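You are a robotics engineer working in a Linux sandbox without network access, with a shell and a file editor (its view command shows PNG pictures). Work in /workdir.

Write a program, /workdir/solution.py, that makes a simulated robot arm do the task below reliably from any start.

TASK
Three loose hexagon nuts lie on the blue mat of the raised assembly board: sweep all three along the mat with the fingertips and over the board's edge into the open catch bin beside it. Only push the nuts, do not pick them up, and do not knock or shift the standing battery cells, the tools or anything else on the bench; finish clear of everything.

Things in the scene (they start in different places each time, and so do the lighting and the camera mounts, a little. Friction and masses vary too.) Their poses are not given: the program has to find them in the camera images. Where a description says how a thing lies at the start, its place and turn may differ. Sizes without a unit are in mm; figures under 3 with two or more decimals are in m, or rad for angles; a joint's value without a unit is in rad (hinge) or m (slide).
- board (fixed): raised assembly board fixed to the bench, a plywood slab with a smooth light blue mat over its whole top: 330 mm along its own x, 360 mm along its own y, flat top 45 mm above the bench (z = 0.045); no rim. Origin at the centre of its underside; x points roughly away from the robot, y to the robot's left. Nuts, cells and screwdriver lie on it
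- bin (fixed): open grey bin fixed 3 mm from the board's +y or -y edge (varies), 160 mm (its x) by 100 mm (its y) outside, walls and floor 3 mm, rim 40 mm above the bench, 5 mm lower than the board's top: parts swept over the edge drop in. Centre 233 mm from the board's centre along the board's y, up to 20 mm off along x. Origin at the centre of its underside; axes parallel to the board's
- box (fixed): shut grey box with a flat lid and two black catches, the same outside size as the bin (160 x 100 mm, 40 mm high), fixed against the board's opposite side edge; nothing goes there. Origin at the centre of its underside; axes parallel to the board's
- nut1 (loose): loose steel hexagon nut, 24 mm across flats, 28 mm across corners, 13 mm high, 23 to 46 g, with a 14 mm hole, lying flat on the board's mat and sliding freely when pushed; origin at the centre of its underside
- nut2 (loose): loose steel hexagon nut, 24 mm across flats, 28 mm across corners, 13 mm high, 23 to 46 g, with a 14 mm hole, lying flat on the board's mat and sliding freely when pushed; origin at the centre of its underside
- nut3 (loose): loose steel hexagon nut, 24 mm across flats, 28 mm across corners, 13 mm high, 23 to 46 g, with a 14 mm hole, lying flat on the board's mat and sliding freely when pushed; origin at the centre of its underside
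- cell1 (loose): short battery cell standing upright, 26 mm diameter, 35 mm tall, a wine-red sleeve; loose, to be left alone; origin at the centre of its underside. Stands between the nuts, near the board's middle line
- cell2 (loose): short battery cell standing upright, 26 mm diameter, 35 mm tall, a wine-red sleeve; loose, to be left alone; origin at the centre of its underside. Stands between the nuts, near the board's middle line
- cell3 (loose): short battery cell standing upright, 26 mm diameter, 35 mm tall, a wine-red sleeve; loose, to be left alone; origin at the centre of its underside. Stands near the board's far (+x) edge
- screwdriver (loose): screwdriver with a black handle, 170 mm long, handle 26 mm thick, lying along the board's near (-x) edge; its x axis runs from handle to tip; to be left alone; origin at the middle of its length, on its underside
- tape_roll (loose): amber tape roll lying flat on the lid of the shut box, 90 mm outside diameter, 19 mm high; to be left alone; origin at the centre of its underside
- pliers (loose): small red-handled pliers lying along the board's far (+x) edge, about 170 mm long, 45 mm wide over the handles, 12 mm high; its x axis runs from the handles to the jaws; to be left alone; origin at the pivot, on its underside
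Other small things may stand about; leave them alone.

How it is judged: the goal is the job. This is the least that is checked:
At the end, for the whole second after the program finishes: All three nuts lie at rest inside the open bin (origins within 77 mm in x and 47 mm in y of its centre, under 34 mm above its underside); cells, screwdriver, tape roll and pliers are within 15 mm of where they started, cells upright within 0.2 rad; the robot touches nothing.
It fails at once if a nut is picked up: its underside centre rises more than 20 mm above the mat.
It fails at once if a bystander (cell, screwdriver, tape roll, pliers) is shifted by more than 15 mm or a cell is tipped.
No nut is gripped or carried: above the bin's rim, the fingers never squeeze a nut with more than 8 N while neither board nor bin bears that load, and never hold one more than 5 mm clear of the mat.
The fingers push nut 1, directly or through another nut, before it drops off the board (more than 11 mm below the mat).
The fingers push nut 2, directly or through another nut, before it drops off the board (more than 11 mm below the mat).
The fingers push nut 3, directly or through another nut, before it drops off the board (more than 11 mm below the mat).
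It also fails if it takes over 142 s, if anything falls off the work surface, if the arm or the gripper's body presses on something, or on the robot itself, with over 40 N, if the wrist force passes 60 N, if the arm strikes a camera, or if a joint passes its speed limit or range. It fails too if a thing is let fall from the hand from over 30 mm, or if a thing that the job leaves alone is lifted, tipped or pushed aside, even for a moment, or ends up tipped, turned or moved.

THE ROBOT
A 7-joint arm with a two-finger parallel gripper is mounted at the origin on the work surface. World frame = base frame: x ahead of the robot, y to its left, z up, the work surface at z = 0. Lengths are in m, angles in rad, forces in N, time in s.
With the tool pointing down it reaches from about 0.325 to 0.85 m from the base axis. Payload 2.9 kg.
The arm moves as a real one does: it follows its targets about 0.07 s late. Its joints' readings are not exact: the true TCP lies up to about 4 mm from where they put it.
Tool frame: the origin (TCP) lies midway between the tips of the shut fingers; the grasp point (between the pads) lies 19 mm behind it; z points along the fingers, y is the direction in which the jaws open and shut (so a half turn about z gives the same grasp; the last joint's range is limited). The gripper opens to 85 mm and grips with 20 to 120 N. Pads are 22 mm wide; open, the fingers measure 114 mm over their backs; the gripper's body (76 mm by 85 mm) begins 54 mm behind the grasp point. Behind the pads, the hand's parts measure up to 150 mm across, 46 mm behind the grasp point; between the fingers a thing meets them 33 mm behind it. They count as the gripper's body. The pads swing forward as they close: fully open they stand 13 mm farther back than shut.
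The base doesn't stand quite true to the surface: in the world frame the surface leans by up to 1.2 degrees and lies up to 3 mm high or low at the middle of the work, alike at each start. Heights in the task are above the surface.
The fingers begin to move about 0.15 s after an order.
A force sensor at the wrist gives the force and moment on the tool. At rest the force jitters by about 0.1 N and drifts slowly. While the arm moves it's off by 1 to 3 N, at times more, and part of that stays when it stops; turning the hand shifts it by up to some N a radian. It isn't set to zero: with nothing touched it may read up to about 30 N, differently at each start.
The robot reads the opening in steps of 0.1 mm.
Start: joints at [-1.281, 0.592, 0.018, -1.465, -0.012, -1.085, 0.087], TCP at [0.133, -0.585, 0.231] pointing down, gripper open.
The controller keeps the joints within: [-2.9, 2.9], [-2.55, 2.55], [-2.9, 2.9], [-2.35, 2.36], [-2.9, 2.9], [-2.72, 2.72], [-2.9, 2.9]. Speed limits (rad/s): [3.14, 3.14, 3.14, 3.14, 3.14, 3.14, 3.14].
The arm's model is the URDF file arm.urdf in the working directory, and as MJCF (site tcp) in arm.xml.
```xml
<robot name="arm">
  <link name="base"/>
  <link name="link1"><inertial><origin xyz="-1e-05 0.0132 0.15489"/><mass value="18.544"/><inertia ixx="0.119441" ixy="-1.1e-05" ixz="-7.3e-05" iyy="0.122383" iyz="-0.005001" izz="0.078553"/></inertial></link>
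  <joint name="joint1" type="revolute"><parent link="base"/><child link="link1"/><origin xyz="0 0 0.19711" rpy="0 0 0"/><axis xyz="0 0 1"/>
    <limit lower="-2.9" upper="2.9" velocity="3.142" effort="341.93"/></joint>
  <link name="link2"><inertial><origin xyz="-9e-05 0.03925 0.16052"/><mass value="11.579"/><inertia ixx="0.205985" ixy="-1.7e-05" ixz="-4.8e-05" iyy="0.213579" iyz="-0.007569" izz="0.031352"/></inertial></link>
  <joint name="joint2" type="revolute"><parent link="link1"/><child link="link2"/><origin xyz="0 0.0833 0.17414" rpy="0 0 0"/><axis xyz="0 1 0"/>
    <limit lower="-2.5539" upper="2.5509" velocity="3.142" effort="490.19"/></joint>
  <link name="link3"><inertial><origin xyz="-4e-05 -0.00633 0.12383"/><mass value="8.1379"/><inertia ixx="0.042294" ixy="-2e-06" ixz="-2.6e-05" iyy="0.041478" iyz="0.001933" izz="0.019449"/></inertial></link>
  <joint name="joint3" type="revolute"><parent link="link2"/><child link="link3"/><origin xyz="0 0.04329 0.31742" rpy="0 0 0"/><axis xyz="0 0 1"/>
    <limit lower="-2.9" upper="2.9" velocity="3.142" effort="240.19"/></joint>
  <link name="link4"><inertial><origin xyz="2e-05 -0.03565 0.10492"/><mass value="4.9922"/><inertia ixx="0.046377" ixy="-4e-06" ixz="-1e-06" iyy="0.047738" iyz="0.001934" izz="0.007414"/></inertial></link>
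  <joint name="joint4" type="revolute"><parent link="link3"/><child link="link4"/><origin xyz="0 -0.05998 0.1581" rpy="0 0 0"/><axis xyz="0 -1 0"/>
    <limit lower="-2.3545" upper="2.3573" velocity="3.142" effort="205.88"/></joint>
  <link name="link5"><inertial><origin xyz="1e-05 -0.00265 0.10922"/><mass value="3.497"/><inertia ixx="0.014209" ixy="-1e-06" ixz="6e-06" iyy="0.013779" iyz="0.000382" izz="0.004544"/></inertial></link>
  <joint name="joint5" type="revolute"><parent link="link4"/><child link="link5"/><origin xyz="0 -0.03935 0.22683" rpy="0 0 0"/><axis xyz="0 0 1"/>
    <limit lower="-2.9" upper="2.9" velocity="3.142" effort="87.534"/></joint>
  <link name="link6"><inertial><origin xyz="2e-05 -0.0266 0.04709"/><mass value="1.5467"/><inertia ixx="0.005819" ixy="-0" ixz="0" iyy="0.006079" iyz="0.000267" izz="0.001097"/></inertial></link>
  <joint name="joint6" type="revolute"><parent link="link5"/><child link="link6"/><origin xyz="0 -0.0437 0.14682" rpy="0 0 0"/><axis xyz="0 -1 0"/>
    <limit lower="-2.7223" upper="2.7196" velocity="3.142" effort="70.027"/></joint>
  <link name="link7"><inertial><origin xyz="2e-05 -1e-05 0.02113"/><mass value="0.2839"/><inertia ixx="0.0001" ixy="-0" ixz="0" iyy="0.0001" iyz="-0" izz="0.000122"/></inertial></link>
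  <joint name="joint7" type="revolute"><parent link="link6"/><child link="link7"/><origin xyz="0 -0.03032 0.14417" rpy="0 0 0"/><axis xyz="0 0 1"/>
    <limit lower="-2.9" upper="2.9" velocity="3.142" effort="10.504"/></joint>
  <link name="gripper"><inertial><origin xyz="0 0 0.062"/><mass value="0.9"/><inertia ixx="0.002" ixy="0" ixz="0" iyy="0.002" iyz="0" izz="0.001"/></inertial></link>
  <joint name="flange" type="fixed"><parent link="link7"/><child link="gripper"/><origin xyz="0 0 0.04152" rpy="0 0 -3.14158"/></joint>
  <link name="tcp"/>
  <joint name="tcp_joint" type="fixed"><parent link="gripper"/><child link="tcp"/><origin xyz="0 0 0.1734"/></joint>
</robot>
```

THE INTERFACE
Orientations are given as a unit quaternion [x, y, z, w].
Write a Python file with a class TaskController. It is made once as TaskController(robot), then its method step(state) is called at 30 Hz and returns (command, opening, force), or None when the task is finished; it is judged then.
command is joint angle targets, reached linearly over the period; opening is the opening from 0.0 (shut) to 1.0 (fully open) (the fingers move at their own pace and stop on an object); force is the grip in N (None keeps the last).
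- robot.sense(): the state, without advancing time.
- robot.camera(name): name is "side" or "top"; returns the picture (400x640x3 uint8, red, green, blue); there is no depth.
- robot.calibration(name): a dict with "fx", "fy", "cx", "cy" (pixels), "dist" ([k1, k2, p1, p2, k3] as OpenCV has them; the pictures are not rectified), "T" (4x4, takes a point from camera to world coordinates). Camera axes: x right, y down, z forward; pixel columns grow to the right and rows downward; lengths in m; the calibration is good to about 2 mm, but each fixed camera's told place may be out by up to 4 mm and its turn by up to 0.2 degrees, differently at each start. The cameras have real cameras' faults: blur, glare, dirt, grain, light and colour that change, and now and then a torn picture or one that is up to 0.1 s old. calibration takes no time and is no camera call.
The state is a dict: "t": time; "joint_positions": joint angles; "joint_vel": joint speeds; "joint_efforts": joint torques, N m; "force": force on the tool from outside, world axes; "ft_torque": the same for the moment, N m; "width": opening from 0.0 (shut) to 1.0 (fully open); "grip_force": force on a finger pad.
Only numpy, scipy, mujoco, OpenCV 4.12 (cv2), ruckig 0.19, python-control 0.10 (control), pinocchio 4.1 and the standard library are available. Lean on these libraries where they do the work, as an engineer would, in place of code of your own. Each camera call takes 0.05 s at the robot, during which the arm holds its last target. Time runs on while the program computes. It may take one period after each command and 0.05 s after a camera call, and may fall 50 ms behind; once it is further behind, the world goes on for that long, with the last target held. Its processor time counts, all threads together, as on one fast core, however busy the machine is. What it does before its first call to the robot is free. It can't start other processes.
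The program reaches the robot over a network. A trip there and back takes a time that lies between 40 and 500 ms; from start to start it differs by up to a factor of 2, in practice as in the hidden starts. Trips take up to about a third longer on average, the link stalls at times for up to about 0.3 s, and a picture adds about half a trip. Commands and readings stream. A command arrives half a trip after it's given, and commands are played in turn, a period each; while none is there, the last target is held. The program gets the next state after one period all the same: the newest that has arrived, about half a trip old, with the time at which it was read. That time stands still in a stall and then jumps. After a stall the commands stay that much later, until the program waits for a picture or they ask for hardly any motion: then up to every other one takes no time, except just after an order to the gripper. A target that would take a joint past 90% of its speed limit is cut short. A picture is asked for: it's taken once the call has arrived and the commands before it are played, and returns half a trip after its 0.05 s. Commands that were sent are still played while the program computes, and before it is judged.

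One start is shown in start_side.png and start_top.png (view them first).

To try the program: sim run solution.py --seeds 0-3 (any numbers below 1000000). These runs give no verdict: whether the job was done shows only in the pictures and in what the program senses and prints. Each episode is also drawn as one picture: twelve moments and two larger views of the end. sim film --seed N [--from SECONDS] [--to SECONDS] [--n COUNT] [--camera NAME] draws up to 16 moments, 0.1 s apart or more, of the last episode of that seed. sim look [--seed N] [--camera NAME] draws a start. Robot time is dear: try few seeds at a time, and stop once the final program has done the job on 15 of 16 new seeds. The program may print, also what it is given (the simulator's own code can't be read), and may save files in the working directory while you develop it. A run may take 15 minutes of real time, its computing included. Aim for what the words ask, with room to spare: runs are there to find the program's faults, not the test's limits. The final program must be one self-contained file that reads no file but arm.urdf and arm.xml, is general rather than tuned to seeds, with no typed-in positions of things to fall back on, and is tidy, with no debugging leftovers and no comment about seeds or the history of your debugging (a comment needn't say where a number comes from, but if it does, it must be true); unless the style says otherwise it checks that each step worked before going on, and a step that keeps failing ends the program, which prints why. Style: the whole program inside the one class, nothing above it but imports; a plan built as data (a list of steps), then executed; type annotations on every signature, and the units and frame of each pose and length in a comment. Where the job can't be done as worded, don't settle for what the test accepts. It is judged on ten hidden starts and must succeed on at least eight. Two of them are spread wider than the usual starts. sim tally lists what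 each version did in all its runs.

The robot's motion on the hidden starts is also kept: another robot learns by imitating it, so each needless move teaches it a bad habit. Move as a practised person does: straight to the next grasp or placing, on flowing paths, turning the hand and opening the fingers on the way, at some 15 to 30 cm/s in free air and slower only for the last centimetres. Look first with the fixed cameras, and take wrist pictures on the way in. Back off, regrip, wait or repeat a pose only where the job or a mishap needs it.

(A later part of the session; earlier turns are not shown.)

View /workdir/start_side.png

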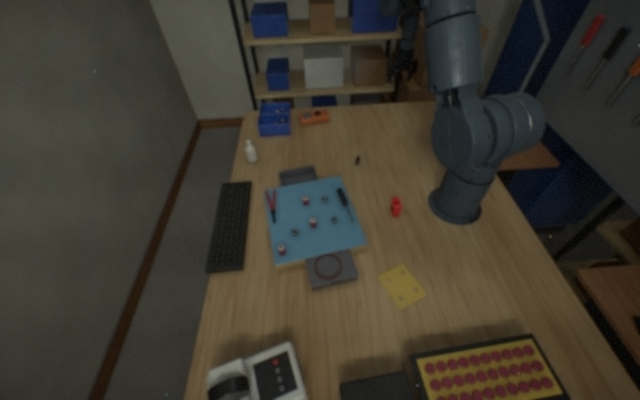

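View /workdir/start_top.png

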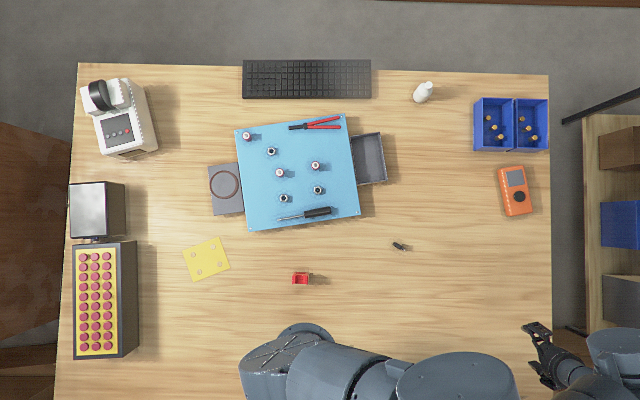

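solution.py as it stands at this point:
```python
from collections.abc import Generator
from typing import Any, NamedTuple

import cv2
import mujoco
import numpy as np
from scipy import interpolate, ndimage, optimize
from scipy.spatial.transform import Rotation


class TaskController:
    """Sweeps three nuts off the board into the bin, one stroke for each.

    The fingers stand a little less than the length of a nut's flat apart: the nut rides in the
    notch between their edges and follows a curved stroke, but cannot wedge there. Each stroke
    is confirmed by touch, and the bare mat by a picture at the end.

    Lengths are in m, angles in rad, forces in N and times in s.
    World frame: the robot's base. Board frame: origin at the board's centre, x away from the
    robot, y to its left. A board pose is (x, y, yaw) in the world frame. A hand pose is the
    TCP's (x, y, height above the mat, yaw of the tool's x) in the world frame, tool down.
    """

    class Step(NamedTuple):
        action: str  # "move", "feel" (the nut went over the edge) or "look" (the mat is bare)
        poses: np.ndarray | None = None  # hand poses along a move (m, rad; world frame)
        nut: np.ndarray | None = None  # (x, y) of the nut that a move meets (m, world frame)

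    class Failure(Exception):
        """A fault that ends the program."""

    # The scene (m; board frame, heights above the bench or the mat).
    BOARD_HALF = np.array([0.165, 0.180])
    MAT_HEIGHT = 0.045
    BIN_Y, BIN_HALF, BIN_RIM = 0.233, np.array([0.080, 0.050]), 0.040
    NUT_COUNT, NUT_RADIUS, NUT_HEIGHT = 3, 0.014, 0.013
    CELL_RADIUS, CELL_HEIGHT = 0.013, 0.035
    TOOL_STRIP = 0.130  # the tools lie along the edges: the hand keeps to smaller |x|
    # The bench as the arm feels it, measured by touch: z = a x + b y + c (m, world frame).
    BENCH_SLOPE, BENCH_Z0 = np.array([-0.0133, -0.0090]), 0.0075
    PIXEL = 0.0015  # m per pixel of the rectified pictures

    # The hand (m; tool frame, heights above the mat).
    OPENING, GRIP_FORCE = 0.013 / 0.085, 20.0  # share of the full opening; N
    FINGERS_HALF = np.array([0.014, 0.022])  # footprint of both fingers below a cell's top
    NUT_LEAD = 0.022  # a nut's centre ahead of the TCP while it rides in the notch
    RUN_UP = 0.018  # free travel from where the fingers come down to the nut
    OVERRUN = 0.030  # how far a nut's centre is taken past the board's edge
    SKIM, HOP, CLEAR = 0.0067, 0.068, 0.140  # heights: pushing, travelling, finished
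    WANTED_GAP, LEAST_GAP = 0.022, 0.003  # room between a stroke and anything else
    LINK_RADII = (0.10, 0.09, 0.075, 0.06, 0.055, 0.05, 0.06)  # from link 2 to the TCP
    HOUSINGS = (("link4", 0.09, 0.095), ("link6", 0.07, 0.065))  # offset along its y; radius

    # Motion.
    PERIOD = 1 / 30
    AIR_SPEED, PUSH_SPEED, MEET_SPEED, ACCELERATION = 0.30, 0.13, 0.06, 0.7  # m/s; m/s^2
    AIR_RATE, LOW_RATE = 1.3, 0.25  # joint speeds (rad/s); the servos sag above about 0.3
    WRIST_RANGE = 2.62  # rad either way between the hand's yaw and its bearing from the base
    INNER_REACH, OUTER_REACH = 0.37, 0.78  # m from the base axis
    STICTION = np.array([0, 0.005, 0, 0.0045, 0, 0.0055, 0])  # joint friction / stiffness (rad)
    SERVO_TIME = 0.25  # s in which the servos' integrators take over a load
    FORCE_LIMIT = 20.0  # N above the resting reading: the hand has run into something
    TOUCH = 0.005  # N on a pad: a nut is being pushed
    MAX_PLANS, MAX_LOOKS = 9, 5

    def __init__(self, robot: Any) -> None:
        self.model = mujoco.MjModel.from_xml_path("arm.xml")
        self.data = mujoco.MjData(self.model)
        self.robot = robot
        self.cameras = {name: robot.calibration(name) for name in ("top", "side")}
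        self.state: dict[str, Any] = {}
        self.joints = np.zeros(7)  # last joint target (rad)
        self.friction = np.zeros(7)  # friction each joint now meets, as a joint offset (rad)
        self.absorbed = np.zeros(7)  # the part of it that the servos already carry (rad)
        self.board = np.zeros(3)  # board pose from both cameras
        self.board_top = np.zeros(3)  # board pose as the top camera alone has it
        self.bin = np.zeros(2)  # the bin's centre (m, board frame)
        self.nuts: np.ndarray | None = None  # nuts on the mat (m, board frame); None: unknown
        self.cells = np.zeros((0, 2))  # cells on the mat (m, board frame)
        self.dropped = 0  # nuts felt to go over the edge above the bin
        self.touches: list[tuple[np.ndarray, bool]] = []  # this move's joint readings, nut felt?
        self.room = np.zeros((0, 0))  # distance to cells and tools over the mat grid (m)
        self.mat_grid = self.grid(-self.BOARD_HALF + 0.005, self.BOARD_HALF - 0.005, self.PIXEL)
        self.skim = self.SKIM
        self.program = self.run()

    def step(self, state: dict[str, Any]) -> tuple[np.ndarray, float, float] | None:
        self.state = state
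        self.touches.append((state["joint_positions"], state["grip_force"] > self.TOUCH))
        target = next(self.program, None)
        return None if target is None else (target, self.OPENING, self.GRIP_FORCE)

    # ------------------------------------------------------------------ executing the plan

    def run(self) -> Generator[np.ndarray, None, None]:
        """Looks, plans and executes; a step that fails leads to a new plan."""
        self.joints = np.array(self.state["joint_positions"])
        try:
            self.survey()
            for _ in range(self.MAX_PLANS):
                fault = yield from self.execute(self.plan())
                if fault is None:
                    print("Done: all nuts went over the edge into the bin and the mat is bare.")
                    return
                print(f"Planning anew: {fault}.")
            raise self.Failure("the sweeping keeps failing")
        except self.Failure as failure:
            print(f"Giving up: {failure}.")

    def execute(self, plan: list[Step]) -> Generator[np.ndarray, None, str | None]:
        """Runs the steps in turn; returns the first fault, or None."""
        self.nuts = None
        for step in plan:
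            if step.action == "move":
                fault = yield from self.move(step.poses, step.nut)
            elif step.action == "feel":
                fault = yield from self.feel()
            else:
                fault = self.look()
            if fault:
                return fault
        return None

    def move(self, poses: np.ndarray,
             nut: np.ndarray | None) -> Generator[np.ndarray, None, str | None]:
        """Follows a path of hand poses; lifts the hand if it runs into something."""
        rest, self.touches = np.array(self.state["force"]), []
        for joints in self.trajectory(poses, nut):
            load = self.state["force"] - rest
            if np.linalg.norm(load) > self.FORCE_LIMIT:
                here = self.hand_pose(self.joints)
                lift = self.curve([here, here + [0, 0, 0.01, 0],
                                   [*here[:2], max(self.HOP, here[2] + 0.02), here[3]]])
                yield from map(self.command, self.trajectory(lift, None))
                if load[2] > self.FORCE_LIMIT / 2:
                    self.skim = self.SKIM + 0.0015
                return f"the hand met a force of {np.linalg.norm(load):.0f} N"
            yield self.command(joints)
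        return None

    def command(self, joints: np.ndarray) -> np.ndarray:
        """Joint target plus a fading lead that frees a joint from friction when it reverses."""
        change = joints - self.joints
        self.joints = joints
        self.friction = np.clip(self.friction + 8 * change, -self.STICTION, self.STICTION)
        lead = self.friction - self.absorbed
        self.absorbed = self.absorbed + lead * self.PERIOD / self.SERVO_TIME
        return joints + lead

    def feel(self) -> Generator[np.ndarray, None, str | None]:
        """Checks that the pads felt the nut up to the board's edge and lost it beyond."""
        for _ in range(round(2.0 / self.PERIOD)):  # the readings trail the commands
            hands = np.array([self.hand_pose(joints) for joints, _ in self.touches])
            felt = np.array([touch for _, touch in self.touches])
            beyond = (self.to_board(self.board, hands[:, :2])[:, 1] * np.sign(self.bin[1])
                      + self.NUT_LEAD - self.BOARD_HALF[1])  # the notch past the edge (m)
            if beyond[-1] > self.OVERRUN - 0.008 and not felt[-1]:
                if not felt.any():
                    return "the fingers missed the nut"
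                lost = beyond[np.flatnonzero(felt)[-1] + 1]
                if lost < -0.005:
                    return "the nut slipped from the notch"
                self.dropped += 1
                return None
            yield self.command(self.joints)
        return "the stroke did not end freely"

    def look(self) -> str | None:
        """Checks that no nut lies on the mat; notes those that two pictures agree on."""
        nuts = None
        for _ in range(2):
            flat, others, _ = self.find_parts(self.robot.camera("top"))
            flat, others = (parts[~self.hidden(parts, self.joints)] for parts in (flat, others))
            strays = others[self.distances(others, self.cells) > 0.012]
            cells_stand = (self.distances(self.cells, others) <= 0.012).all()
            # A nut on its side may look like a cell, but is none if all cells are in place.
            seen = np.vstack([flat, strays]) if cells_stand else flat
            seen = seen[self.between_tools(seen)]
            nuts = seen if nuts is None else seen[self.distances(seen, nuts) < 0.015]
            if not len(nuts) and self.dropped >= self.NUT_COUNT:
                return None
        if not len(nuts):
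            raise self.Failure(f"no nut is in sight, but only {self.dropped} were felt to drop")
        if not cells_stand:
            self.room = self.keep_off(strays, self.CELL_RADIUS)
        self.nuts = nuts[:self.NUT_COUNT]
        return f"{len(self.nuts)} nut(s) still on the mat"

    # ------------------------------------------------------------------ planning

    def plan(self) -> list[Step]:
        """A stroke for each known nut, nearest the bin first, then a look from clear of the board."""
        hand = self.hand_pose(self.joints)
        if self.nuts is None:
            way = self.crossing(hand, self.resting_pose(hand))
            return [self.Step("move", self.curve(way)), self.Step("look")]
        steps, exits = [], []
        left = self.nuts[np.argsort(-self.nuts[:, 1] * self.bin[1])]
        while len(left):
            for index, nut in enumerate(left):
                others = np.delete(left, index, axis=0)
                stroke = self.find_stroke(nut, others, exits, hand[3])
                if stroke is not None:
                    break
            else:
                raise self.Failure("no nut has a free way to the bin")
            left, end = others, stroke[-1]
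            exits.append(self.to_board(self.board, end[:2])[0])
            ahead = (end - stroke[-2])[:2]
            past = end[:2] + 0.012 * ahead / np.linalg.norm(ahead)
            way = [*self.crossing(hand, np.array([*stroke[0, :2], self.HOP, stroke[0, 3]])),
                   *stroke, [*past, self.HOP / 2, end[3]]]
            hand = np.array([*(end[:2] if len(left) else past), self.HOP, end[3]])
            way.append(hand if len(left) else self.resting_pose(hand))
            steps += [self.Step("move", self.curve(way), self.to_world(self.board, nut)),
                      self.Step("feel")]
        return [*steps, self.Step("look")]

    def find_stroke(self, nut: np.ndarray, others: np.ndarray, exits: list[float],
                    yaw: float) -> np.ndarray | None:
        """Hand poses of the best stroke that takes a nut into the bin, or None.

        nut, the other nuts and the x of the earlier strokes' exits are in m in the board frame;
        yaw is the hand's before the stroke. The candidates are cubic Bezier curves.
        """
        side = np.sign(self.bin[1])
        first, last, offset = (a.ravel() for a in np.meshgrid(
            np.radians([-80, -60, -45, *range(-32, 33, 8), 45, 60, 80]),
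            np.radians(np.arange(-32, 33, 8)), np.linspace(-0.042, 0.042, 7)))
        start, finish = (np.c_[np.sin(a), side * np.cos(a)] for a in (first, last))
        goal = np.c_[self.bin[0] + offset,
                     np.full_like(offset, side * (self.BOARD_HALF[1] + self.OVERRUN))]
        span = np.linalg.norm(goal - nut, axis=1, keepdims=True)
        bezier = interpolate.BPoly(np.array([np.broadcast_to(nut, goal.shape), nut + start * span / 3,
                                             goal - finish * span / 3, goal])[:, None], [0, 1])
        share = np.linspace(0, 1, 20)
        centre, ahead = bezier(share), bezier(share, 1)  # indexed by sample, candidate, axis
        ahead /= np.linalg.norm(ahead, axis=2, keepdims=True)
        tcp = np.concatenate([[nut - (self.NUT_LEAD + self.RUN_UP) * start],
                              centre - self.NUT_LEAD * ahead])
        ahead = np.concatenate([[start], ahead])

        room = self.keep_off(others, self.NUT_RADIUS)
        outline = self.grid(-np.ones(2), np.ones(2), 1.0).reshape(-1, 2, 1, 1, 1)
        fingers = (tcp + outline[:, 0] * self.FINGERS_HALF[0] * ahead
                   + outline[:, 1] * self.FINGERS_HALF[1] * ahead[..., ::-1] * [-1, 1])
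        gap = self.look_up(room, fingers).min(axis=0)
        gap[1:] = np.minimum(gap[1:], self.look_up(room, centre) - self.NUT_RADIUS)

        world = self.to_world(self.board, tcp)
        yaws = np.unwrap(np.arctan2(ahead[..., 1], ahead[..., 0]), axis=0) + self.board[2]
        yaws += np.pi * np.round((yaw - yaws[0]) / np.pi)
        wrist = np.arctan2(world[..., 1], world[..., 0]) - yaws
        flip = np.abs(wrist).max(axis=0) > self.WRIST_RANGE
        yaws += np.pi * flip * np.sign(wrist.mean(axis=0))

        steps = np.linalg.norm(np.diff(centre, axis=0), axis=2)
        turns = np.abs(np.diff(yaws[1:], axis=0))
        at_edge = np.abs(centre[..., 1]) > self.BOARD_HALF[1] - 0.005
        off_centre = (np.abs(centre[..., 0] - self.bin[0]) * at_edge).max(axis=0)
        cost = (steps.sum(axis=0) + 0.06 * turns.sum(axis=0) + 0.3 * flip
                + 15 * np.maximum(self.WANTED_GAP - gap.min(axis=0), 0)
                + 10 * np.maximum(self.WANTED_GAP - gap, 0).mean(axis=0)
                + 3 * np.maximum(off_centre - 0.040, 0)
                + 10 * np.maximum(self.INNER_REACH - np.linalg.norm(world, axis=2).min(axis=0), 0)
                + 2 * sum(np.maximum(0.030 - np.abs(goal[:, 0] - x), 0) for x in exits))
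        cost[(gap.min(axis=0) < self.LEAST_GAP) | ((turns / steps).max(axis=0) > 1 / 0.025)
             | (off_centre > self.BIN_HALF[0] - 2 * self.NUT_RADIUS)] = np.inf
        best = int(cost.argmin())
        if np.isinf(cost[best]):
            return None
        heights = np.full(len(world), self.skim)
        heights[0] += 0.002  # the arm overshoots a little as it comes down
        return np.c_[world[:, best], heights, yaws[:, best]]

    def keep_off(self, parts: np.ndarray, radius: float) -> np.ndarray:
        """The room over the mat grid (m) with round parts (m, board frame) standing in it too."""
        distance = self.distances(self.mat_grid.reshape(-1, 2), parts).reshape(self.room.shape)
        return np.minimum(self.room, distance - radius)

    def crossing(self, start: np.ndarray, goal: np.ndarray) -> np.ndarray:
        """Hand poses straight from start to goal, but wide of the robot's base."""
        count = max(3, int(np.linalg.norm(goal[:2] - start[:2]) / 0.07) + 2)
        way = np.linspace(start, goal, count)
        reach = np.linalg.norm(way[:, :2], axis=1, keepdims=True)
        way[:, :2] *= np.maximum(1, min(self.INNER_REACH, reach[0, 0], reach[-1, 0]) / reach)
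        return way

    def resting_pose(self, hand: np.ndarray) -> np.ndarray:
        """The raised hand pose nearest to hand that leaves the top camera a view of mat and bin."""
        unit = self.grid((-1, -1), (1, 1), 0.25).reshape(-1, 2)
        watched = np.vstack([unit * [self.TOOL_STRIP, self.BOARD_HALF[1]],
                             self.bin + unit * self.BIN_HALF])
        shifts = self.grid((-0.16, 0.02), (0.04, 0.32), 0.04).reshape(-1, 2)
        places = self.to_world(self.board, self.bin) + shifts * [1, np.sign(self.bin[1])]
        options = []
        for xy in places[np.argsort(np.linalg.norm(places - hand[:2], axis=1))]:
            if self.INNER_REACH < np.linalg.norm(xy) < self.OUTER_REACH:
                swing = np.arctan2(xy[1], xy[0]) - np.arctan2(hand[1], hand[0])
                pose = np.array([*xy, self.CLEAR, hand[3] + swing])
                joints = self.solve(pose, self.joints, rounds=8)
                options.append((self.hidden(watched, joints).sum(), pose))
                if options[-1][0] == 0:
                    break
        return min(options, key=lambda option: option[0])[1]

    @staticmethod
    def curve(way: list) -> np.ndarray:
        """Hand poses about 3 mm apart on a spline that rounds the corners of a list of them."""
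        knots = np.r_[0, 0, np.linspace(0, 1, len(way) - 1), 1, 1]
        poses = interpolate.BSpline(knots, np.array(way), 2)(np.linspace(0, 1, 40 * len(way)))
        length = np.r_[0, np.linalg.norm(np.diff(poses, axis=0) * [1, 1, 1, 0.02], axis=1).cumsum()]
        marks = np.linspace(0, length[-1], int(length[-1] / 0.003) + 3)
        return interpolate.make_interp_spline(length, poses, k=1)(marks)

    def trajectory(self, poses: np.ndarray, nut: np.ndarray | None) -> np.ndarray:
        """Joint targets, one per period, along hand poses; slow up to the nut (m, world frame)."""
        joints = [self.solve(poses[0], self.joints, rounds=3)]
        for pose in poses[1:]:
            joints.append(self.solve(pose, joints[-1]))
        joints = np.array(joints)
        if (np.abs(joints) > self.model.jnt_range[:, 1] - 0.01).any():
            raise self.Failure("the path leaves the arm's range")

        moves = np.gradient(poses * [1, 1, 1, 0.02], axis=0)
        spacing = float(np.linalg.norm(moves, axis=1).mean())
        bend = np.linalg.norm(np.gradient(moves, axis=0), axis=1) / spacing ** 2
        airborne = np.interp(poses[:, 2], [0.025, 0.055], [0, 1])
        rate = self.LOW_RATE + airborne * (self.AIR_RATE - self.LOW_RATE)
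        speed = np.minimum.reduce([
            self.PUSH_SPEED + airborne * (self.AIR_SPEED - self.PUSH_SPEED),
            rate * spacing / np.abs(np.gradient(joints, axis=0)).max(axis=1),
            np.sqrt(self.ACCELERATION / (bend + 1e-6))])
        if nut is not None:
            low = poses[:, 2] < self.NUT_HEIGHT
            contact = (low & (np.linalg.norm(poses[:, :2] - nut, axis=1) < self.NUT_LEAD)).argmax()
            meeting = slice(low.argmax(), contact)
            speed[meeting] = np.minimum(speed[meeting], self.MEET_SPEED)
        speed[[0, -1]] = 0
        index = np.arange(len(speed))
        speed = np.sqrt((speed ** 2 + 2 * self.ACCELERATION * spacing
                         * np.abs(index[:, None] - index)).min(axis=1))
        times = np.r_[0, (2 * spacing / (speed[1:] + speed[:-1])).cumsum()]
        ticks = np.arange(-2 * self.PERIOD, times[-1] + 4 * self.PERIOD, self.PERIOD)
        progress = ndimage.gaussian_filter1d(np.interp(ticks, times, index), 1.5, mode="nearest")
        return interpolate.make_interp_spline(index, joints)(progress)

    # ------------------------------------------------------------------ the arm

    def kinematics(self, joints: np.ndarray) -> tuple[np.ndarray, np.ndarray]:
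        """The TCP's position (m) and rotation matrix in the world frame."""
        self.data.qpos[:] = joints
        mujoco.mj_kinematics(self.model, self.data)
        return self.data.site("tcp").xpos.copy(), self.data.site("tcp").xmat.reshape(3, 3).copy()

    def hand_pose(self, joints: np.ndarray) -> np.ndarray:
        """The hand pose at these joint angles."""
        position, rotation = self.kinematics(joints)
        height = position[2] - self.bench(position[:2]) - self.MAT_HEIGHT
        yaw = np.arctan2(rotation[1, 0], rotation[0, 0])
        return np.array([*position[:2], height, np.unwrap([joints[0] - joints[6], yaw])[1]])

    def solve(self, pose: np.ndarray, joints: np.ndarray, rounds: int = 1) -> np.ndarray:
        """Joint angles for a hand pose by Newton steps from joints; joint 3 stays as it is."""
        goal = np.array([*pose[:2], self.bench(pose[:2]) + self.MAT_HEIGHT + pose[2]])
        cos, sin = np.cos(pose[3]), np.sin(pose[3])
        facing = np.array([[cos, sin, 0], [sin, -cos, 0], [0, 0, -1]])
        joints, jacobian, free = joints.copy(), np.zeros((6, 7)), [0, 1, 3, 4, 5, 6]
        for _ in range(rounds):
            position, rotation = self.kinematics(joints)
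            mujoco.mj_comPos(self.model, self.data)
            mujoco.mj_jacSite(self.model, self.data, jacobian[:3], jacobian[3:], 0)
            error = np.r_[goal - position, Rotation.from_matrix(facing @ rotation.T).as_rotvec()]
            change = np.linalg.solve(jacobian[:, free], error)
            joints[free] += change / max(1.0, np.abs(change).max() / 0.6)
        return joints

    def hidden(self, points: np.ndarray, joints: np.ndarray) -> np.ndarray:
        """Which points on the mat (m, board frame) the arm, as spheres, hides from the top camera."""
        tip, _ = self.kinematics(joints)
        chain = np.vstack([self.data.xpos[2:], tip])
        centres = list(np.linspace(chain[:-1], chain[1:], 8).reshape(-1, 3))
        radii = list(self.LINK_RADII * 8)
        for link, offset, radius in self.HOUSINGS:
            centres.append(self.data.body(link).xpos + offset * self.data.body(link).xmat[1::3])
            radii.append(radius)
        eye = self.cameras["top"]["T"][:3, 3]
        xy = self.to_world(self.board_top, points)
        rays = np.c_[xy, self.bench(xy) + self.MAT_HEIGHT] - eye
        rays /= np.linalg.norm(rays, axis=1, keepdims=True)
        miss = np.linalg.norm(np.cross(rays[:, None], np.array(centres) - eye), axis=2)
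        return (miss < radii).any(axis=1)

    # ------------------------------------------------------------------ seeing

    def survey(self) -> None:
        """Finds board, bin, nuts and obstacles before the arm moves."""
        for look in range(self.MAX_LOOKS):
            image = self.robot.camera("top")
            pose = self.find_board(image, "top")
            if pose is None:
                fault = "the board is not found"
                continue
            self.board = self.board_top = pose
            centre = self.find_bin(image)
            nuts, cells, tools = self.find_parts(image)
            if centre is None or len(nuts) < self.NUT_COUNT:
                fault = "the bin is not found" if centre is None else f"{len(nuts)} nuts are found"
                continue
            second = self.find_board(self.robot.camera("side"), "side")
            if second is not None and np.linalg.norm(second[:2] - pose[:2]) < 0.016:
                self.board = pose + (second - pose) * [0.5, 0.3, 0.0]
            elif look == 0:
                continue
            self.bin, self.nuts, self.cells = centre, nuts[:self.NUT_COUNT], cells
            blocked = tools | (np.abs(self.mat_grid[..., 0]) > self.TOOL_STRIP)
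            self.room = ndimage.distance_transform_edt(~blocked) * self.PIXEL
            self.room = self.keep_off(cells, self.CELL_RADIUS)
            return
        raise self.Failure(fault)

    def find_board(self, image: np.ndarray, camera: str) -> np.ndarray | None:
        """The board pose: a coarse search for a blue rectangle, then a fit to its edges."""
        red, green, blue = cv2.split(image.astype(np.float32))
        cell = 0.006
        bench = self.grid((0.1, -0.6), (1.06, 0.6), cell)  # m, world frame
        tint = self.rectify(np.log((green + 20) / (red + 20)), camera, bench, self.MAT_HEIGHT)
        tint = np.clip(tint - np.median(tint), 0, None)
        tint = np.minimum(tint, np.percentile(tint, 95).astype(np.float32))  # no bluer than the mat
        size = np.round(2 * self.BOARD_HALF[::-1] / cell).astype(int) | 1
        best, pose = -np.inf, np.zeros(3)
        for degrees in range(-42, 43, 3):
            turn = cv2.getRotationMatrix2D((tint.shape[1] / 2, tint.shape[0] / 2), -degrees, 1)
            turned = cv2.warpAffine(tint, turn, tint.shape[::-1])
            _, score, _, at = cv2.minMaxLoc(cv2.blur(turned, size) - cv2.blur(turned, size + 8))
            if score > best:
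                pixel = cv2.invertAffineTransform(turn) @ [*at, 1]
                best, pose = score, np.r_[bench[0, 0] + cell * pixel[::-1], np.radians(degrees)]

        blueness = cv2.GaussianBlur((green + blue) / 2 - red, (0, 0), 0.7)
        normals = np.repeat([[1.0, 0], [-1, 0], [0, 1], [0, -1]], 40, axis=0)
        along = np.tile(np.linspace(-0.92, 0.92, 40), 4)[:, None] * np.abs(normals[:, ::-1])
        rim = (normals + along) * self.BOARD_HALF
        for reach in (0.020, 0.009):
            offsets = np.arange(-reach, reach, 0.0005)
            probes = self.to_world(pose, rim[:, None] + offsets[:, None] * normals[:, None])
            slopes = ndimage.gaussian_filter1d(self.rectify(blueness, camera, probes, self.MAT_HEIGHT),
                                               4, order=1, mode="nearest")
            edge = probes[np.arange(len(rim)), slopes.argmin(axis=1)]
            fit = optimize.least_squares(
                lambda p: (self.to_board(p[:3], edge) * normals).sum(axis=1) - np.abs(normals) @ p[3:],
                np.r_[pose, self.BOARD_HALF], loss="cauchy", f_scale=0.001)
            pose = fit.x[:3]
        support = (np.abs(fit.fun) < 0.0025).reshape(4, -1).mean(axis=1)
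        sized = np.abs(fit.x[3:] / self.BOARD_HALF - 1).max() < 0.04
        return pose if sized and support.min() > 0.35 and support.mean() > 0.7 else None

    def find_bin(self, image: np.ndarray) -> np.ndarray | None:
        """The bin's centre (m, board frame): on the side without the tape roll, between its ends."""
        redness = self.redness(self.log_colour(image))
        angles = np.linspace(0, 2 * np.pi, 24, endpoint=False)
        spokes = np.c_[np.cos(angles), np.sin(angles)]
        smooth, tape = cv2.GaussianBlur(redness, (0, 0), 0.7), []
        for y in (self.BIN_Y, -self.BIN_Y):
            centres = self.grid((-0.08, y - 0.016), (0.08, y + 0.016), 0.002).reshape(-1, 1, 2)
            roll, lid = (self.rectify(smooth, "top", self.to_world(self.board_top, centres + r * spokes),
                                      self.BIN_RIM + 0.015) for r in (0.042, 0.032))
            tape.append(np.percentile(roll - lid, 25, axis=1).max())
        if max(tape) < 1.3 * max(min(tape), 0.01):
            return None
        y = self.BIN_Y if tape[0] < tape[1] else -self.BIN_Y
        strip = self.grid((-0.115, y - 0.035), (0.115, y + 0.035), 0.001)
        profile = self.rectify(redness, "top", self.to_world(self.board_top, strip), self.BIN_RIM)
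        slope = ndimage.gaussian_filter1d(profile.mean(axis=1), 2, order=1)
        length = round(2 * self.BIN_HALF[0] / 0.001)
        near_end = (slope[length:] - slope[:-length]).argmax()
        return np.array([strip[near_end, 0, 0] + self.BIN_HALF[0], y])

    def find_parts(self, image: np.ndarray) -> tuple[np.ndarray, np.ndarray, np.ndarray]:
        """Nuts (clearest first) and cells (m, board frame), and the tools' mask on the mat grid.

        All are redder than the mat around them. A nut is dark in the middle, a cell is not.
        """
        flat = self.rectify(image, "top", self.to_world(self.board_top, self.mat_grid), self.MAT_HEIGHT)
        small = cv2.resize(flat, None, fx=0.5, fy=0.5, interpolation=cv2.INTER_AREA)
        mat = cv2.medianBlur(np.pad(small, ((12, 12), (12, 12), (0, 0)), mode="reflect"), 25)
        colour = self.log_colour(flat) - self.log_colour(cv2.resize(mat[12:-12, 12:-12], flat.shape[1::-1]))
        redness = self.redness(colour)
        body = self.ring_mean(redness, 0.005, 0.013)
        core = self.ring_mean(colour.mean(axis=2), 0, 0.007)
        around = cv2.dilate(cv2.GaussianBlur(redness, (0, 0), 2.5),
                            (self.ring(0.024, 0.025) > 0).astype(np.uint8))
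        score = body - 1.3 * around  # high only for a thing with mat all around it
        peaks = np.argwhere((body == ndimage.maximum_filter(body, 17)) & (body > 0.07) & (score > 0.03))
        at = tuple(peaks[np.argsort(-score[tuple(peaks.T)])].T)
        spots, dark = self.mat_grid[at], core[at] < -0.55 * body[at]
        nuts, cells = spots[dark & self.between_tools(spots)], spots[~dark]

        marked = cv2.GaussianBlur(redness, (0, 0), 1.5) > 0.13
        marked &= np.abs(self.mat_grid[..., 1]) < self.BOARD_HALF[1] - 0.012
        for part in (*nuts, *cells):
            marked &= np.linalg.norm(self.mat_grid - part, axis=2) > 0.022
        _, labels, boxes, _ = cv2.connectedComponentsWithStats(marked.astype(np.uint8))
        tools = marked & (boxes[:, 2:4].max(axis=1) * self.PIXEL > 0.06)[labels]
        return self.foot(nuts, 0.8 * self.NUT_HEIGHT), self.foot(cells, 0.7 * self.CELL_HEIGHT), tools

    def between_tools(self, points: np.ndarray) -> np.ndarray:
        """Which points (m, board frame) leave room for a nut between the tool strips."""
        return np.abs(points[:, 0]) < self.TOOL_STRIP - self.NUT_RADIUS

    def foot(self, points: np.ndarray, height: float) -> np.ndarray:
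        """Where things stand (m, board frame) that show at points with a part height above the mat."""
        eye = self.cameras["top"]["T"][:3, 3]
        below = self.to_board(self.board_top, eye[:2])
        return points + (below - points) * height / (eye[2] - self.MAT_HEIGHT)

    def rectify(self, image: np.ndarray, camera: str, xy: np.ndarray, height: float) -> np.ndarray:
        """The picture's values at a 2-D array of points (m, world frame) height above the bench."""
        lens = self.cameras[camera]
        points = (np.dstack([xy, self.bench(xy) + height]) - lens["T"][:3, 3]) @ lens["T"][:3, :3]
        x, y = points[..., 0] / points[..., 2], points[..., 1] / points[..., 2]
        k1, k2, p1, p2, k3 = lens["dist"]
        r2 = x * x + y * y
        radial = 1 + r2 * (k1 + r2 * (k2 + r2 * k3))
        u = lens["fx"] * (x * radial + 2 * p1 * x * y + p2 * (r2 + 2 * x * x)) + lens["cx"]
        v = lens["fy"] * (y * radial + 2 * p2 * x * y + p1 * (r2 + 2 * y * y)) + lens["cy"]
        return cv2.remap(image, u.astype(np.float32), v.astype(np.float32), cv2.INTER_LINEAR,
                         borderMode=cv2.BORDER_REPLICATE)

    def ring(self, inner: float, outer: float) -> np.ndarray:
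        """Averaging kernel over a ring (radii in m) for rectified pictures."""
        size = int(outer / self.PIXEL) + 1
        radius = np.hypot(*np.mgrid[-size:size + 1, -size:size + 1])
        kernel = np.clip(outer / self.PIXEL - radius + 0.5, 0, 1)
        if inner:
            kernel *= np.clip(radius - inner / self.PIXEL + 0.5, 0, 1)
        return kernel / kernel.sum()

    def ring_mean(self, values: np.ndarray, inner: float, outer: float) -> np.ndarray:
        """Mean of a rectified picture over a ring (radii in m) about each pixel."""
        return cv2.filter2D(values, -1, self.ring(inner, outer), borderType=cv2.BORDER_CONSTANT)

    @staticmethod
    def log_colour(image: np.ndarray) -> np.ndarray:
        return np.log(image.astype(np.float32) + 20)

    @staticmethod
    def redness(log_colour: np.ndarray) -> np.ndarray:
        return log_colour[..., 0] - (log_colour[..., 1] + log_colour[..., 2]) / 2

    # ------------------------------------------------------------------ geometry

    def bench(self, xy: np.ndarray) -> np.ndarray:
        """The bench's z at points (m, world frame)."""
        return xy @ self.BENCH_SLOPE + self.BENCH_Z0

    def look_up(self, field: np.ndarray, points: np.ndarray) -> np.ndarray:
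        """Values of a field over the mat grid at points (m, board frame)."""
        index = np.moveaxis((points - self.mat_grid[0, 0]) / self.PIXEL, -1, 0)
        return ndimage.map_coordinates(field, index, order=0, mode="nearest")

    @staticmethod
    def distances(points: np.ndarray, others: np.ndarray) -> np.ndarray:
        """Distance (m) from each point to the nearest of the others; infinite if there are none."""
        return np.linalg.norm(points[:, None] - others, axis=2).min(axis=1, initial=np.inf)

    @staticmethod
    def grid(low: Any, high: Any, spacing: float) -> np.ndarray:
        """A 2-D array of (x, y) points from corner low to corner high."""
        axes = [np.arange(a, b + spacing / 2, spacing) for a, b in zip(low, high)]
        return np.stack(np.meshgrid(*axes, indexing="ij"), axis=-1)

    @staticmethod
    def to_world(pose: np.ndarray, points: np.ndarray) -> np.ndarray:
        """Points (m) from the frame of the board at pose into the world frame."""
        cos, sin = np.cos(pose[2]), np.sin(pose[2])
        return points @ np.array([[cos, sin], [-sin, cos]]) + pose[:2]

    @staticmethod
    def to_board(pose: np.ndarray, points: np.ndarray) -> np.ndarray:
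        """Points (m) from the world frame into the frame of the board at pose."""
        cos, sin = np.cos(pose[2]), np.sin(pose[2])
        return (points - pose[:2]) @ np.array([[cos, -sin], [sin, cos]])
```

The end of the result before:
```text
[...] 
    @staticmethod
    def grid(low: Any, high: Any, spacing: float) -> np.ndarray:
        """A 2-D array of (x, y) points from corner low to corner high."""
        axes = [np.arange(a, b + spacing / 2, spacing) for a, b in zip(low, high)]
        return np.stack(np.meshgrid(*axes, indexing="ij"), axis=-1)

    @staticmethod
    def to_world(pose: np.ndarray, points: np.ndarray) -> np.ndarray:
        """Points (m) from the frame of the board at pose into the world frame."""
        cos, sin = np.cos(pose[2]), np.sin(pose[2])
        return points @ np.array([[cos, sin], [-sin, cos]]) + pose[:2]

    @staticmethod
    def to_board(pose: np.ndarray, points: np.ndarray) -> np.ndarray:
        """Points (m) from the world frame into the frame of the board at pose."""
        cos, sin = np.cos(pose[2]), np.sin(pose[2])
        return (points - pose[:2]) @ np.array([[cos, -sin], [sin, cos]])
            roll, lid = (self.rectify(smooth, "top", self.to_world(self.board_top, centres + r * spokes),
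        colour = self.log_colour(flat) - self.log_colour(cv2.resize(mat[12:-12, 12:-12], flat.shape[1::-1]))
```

```bash
cd /workdir; python - <<'E'
s=open('solution.py').read()
def rep(a,b):
    global s
    assert s.count(a)==1,a
    s=s.replace(a,b)
rep("CELL_RADIUS, CELL_HEIGHT = 0.013, 0.035","CELL_COUNT, CELL_RADIUS, CELL_HEIGHT = 3, 0.013, 0.035")
rep("""            if second is not None and np.linalg.norm(second[:2] - pose[:2]) < 0.016:
                self.board = pose + (second - pose) * [0.5, 0.3, 0.0]
            elif look == 0:
                continue
""","""            agreed = second is not None and np.linalg.norm(second[:2] - pose[:2]) < 0.016
            if look == 0 and (not agreed or len(cells) < self.CELL_COUNT):
                continue
            if agreed:  # the side camera is as good in x, poorer in y, and too blurred for yaw
                self.board = pose + (second - pose) * [0.5, 0.3, 0.0]
""")
rep("""            fit = optimize.least_squares(
                lambda p: (self.to_board(p[:3], edge) * normals).sum(axis=1) - np.abs(normals) @ p[3:],
                np.r_[pose, self.BOARD_HALF], loss="cauchy", f_scale=0.001)
""","""            fit = optimize.least_squares(self.edge_errors, np.r_[pose, self.BOARD_HALF],
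                                         args=(edge, normals), loss="cauchy", f_scale=0.001)
""")
rep("    def find_bin(",'''    def edge_errors(self, board: np.ndarray, edge: np.ndarray, normals: np.ndarray) -> np.ndarray:
        """How far (m) edge points (world frame) lie outside a board given as pose and half sizes."""
        return (self.to_board(board[:3], edge) * normals).sum(axis=1) - np.abs(normals) @ board[3:]

    def find_bin(''')
rep("        options = []\n","        best, least = hand, np.inf\n")
rep("""                options.append((self.hidden(watched, joints).sum(), pose))
                if options[-1][0] == 0:
                    break
        return min(options, key=lambda option: option[0])[1]
""","""                covered = self.hidden(watched, joints).sum()
                if covered < least:
                    best, least = pose, covered
                if least == 0:
                    break
        return best
""")
rep("""            roll, lid = (self.rectify(smooth, "top", self.to_world(self.board_top, centres + r * spokes),
                                      self.BIN_RIM + 0.015) for r in (0.042, 0.032))
""","""            circles = (self.to_world(self.board_top, centres + r * spokes) for r in (0.042, 0.032))
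            roll, lid = (self.rectify(smooth, "top", xy, self.BIN_RIM + 0.015) for xy in circles)
""")
rep("""        colour = self.log_colour(flat) - self.log_colour(cv2.resize(mat[12:-12, 12:-12], flat.shape[1::-1]))
""","""        mat = cv2.resize(mat[12:-12, 12:-12], flat.shape[1::-1])
        colour = self.log_colour(flat) - self.log_colour(mat)
""")
rep("def curve(way: list)","def curve(way: list[Any] | np.ndarray)")
rep("""float, float] | None:
        self.state = state""",'''float, float] | None:
        """The next joint targets (rad), opening and grip force (N), or None when finished."""
        self.state = state''')
rep("""        return np.log(image.astype""",'''        """Logarithmic colour, so that a change of light is an offset."""
        return np.log(image.astype''')
rep("""        return log_colour[..., 0]""",'''        """Red against green and blue; a shadow hardly changes it."""
        return log_colour[..., 0]''')
rep("        self.skim = self.SKIM\n","        self.skim = self.SKIM  # pushing height above the mat (m)\n")
rep("        cell = 0.006\n","        cell = 0.006  # m per pixel of the coarse search\n")
rep("        cost = (steps.sum","        # Short and straight, with room, into the bin's middle part and beside the earlier nuts.\n        cost = (steps.sum")
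open('solution.py','w').write(s)
E
export OMP_NUM_THREADS=1; python syn.py > o1.txt & python off.py 0 80 q > o2.txt & python off.py 100 340 q > o3.txt; wait; cat o[123].txt; sim run solution.py --seeds 5000-5007; sim film --seed 5000 --n 2 --camera top
```

```text
[ 0.551  0.055 -0.088]
camera 2 cm higher [ 0.553  0.057 -0.088]
0 7 0 0.3533841147225639
18 3 3 [5.367 3.533 7.733] [0.033 0.034 0.015] 2.71 [0.106 0.059 0.126]
139 3 3 [4.933 3.833 5.567] [0.033 0.03  0.013] 1.92 [0.112 0.08  0.155]
147 3 3 [5.7 5.  8.1] [0.014 0.028 0.021] 2.47 [0.079 0.076 0.176]
164 3 3 [4.833 4.067 6.8  ] [0.033 0.028 0.014] 1.88 [0.087 0.047 0.122]
223 3 3 [5.233 3.567 6.967] [0.031 0.013 0.024] 1.98 [0.12  0.097 0.163]
256 3 3 [6.3 4.4 9.1] [0.015 0.022 0.021] 2.26 [0.13  0.096 0.182]
298 3 3 [6.    7.4   5.733] [0.027 0.012 0.022] 1.81 [0.157 0.093 0.154]
331 3 3 [6.067 4.767 6.9  ] [0.027 0.012 0.023] 1.84 [0.12  0.056 0.115]
seed 5000: ran (18.83 s, 0.06 s of it while the program computed)
  peaks (forces smoothed over 0.04 s; joint_speed as a share of its limit): {'wrist_N': 4.77, 'joint_speed': 0.4}
  printed:
    Done: all nuts went over the edge into the bin and the mat is bare.
seed 5001: ran (20.52 s, 0.06 s of it while the program computed)
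  peaks (forces smoothed over 0.04 s; joint_speed as a share of its limit): {'wrist_N': 6.36, 'joint_speed': 0.25}
  printed:
    Done: all nuts went over the edge into the bin and the mat is bare.
seed 5002: ran (21.67 s)
  peaks (forces smoothed over 0.04 s; joint_speed as a share of its limit): {'wrist_N': 1.82, 'joint_speed': 0.32}
  printed:
    Done: all nuts went over the edge into the bin and the mat is bare.
seed 5003: ran (21.52 s, 0.05 s of it while the program computed)
  peaks (forces smoothed over 0.04 s; joint_speed as a share of its limit): {'wrist_N': 4.42, 'joint_speed': 0.38}
  printed:
    Done: all nuts went over the edge into the bin and the mat is bare.
seed 5004: ran (18.94 s, 0.05 s of it while the program computed)
  peaks (forces smoothed over 0.04 s; joint_speed as a share of its limit): {'wrist_N': 6.07, 'joint_speed': 0.28}
  printed:
    Done: all nuts went over the edge into the bin and the mat is bare.
seed 5005: ran (19.67 s, 0.12 s of it while the program computed)
  peaks (forces smoothed over 0.04 s; joint_speed as a share of its limit): {'wrist_N': 7.27, 'joint_speed': 0.39}
  printed:
    Done: all nuts went over the edge into the bin and the mat is bare.
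seed 5006: ran (21.54 s)
  peaks (forces smoothed over 0.04 s; joint_speed as a share of its limit): {'wrist_N': 2.16, 'joint_speed': 0.39}
  printed:
    Done: all nuts went over the edge into the bin and the mat is bare.
seed 5007: ran (19.98 s)
  peaks (forces smoothed over 0.04 s; joint_speed as a share of its limit): {'wrist_N': 3.42, 'joint_speed': 0.41}
  printed:
    Done: all nuts went over the edge into the bin and the mat is bare.
seed 5000 drawn, picture: /workdir/pics/film_25_5000.png
seed 5001 drawn, picture: /workdir/pics/film_25_5001.png
seed 5002 drawn, picture: /workdir/pics/film_25_5002.png
seed 5003 drawn, picture: /workdir/pics/film_25_5003.png
seed 5004 drawn, picture: /workdir/pics/film_25_5004.png
seed 5005 drawn, picture: /workdir/pics/film_25_5005.png
seed 5006 drawn, picture: /workdir/pics/film_25_5006.png
seed 5007 drawn, picture: /workdir/pics/film_25_5007.png
8 run
picture: /workdir/pics/part_1_5000.png
```

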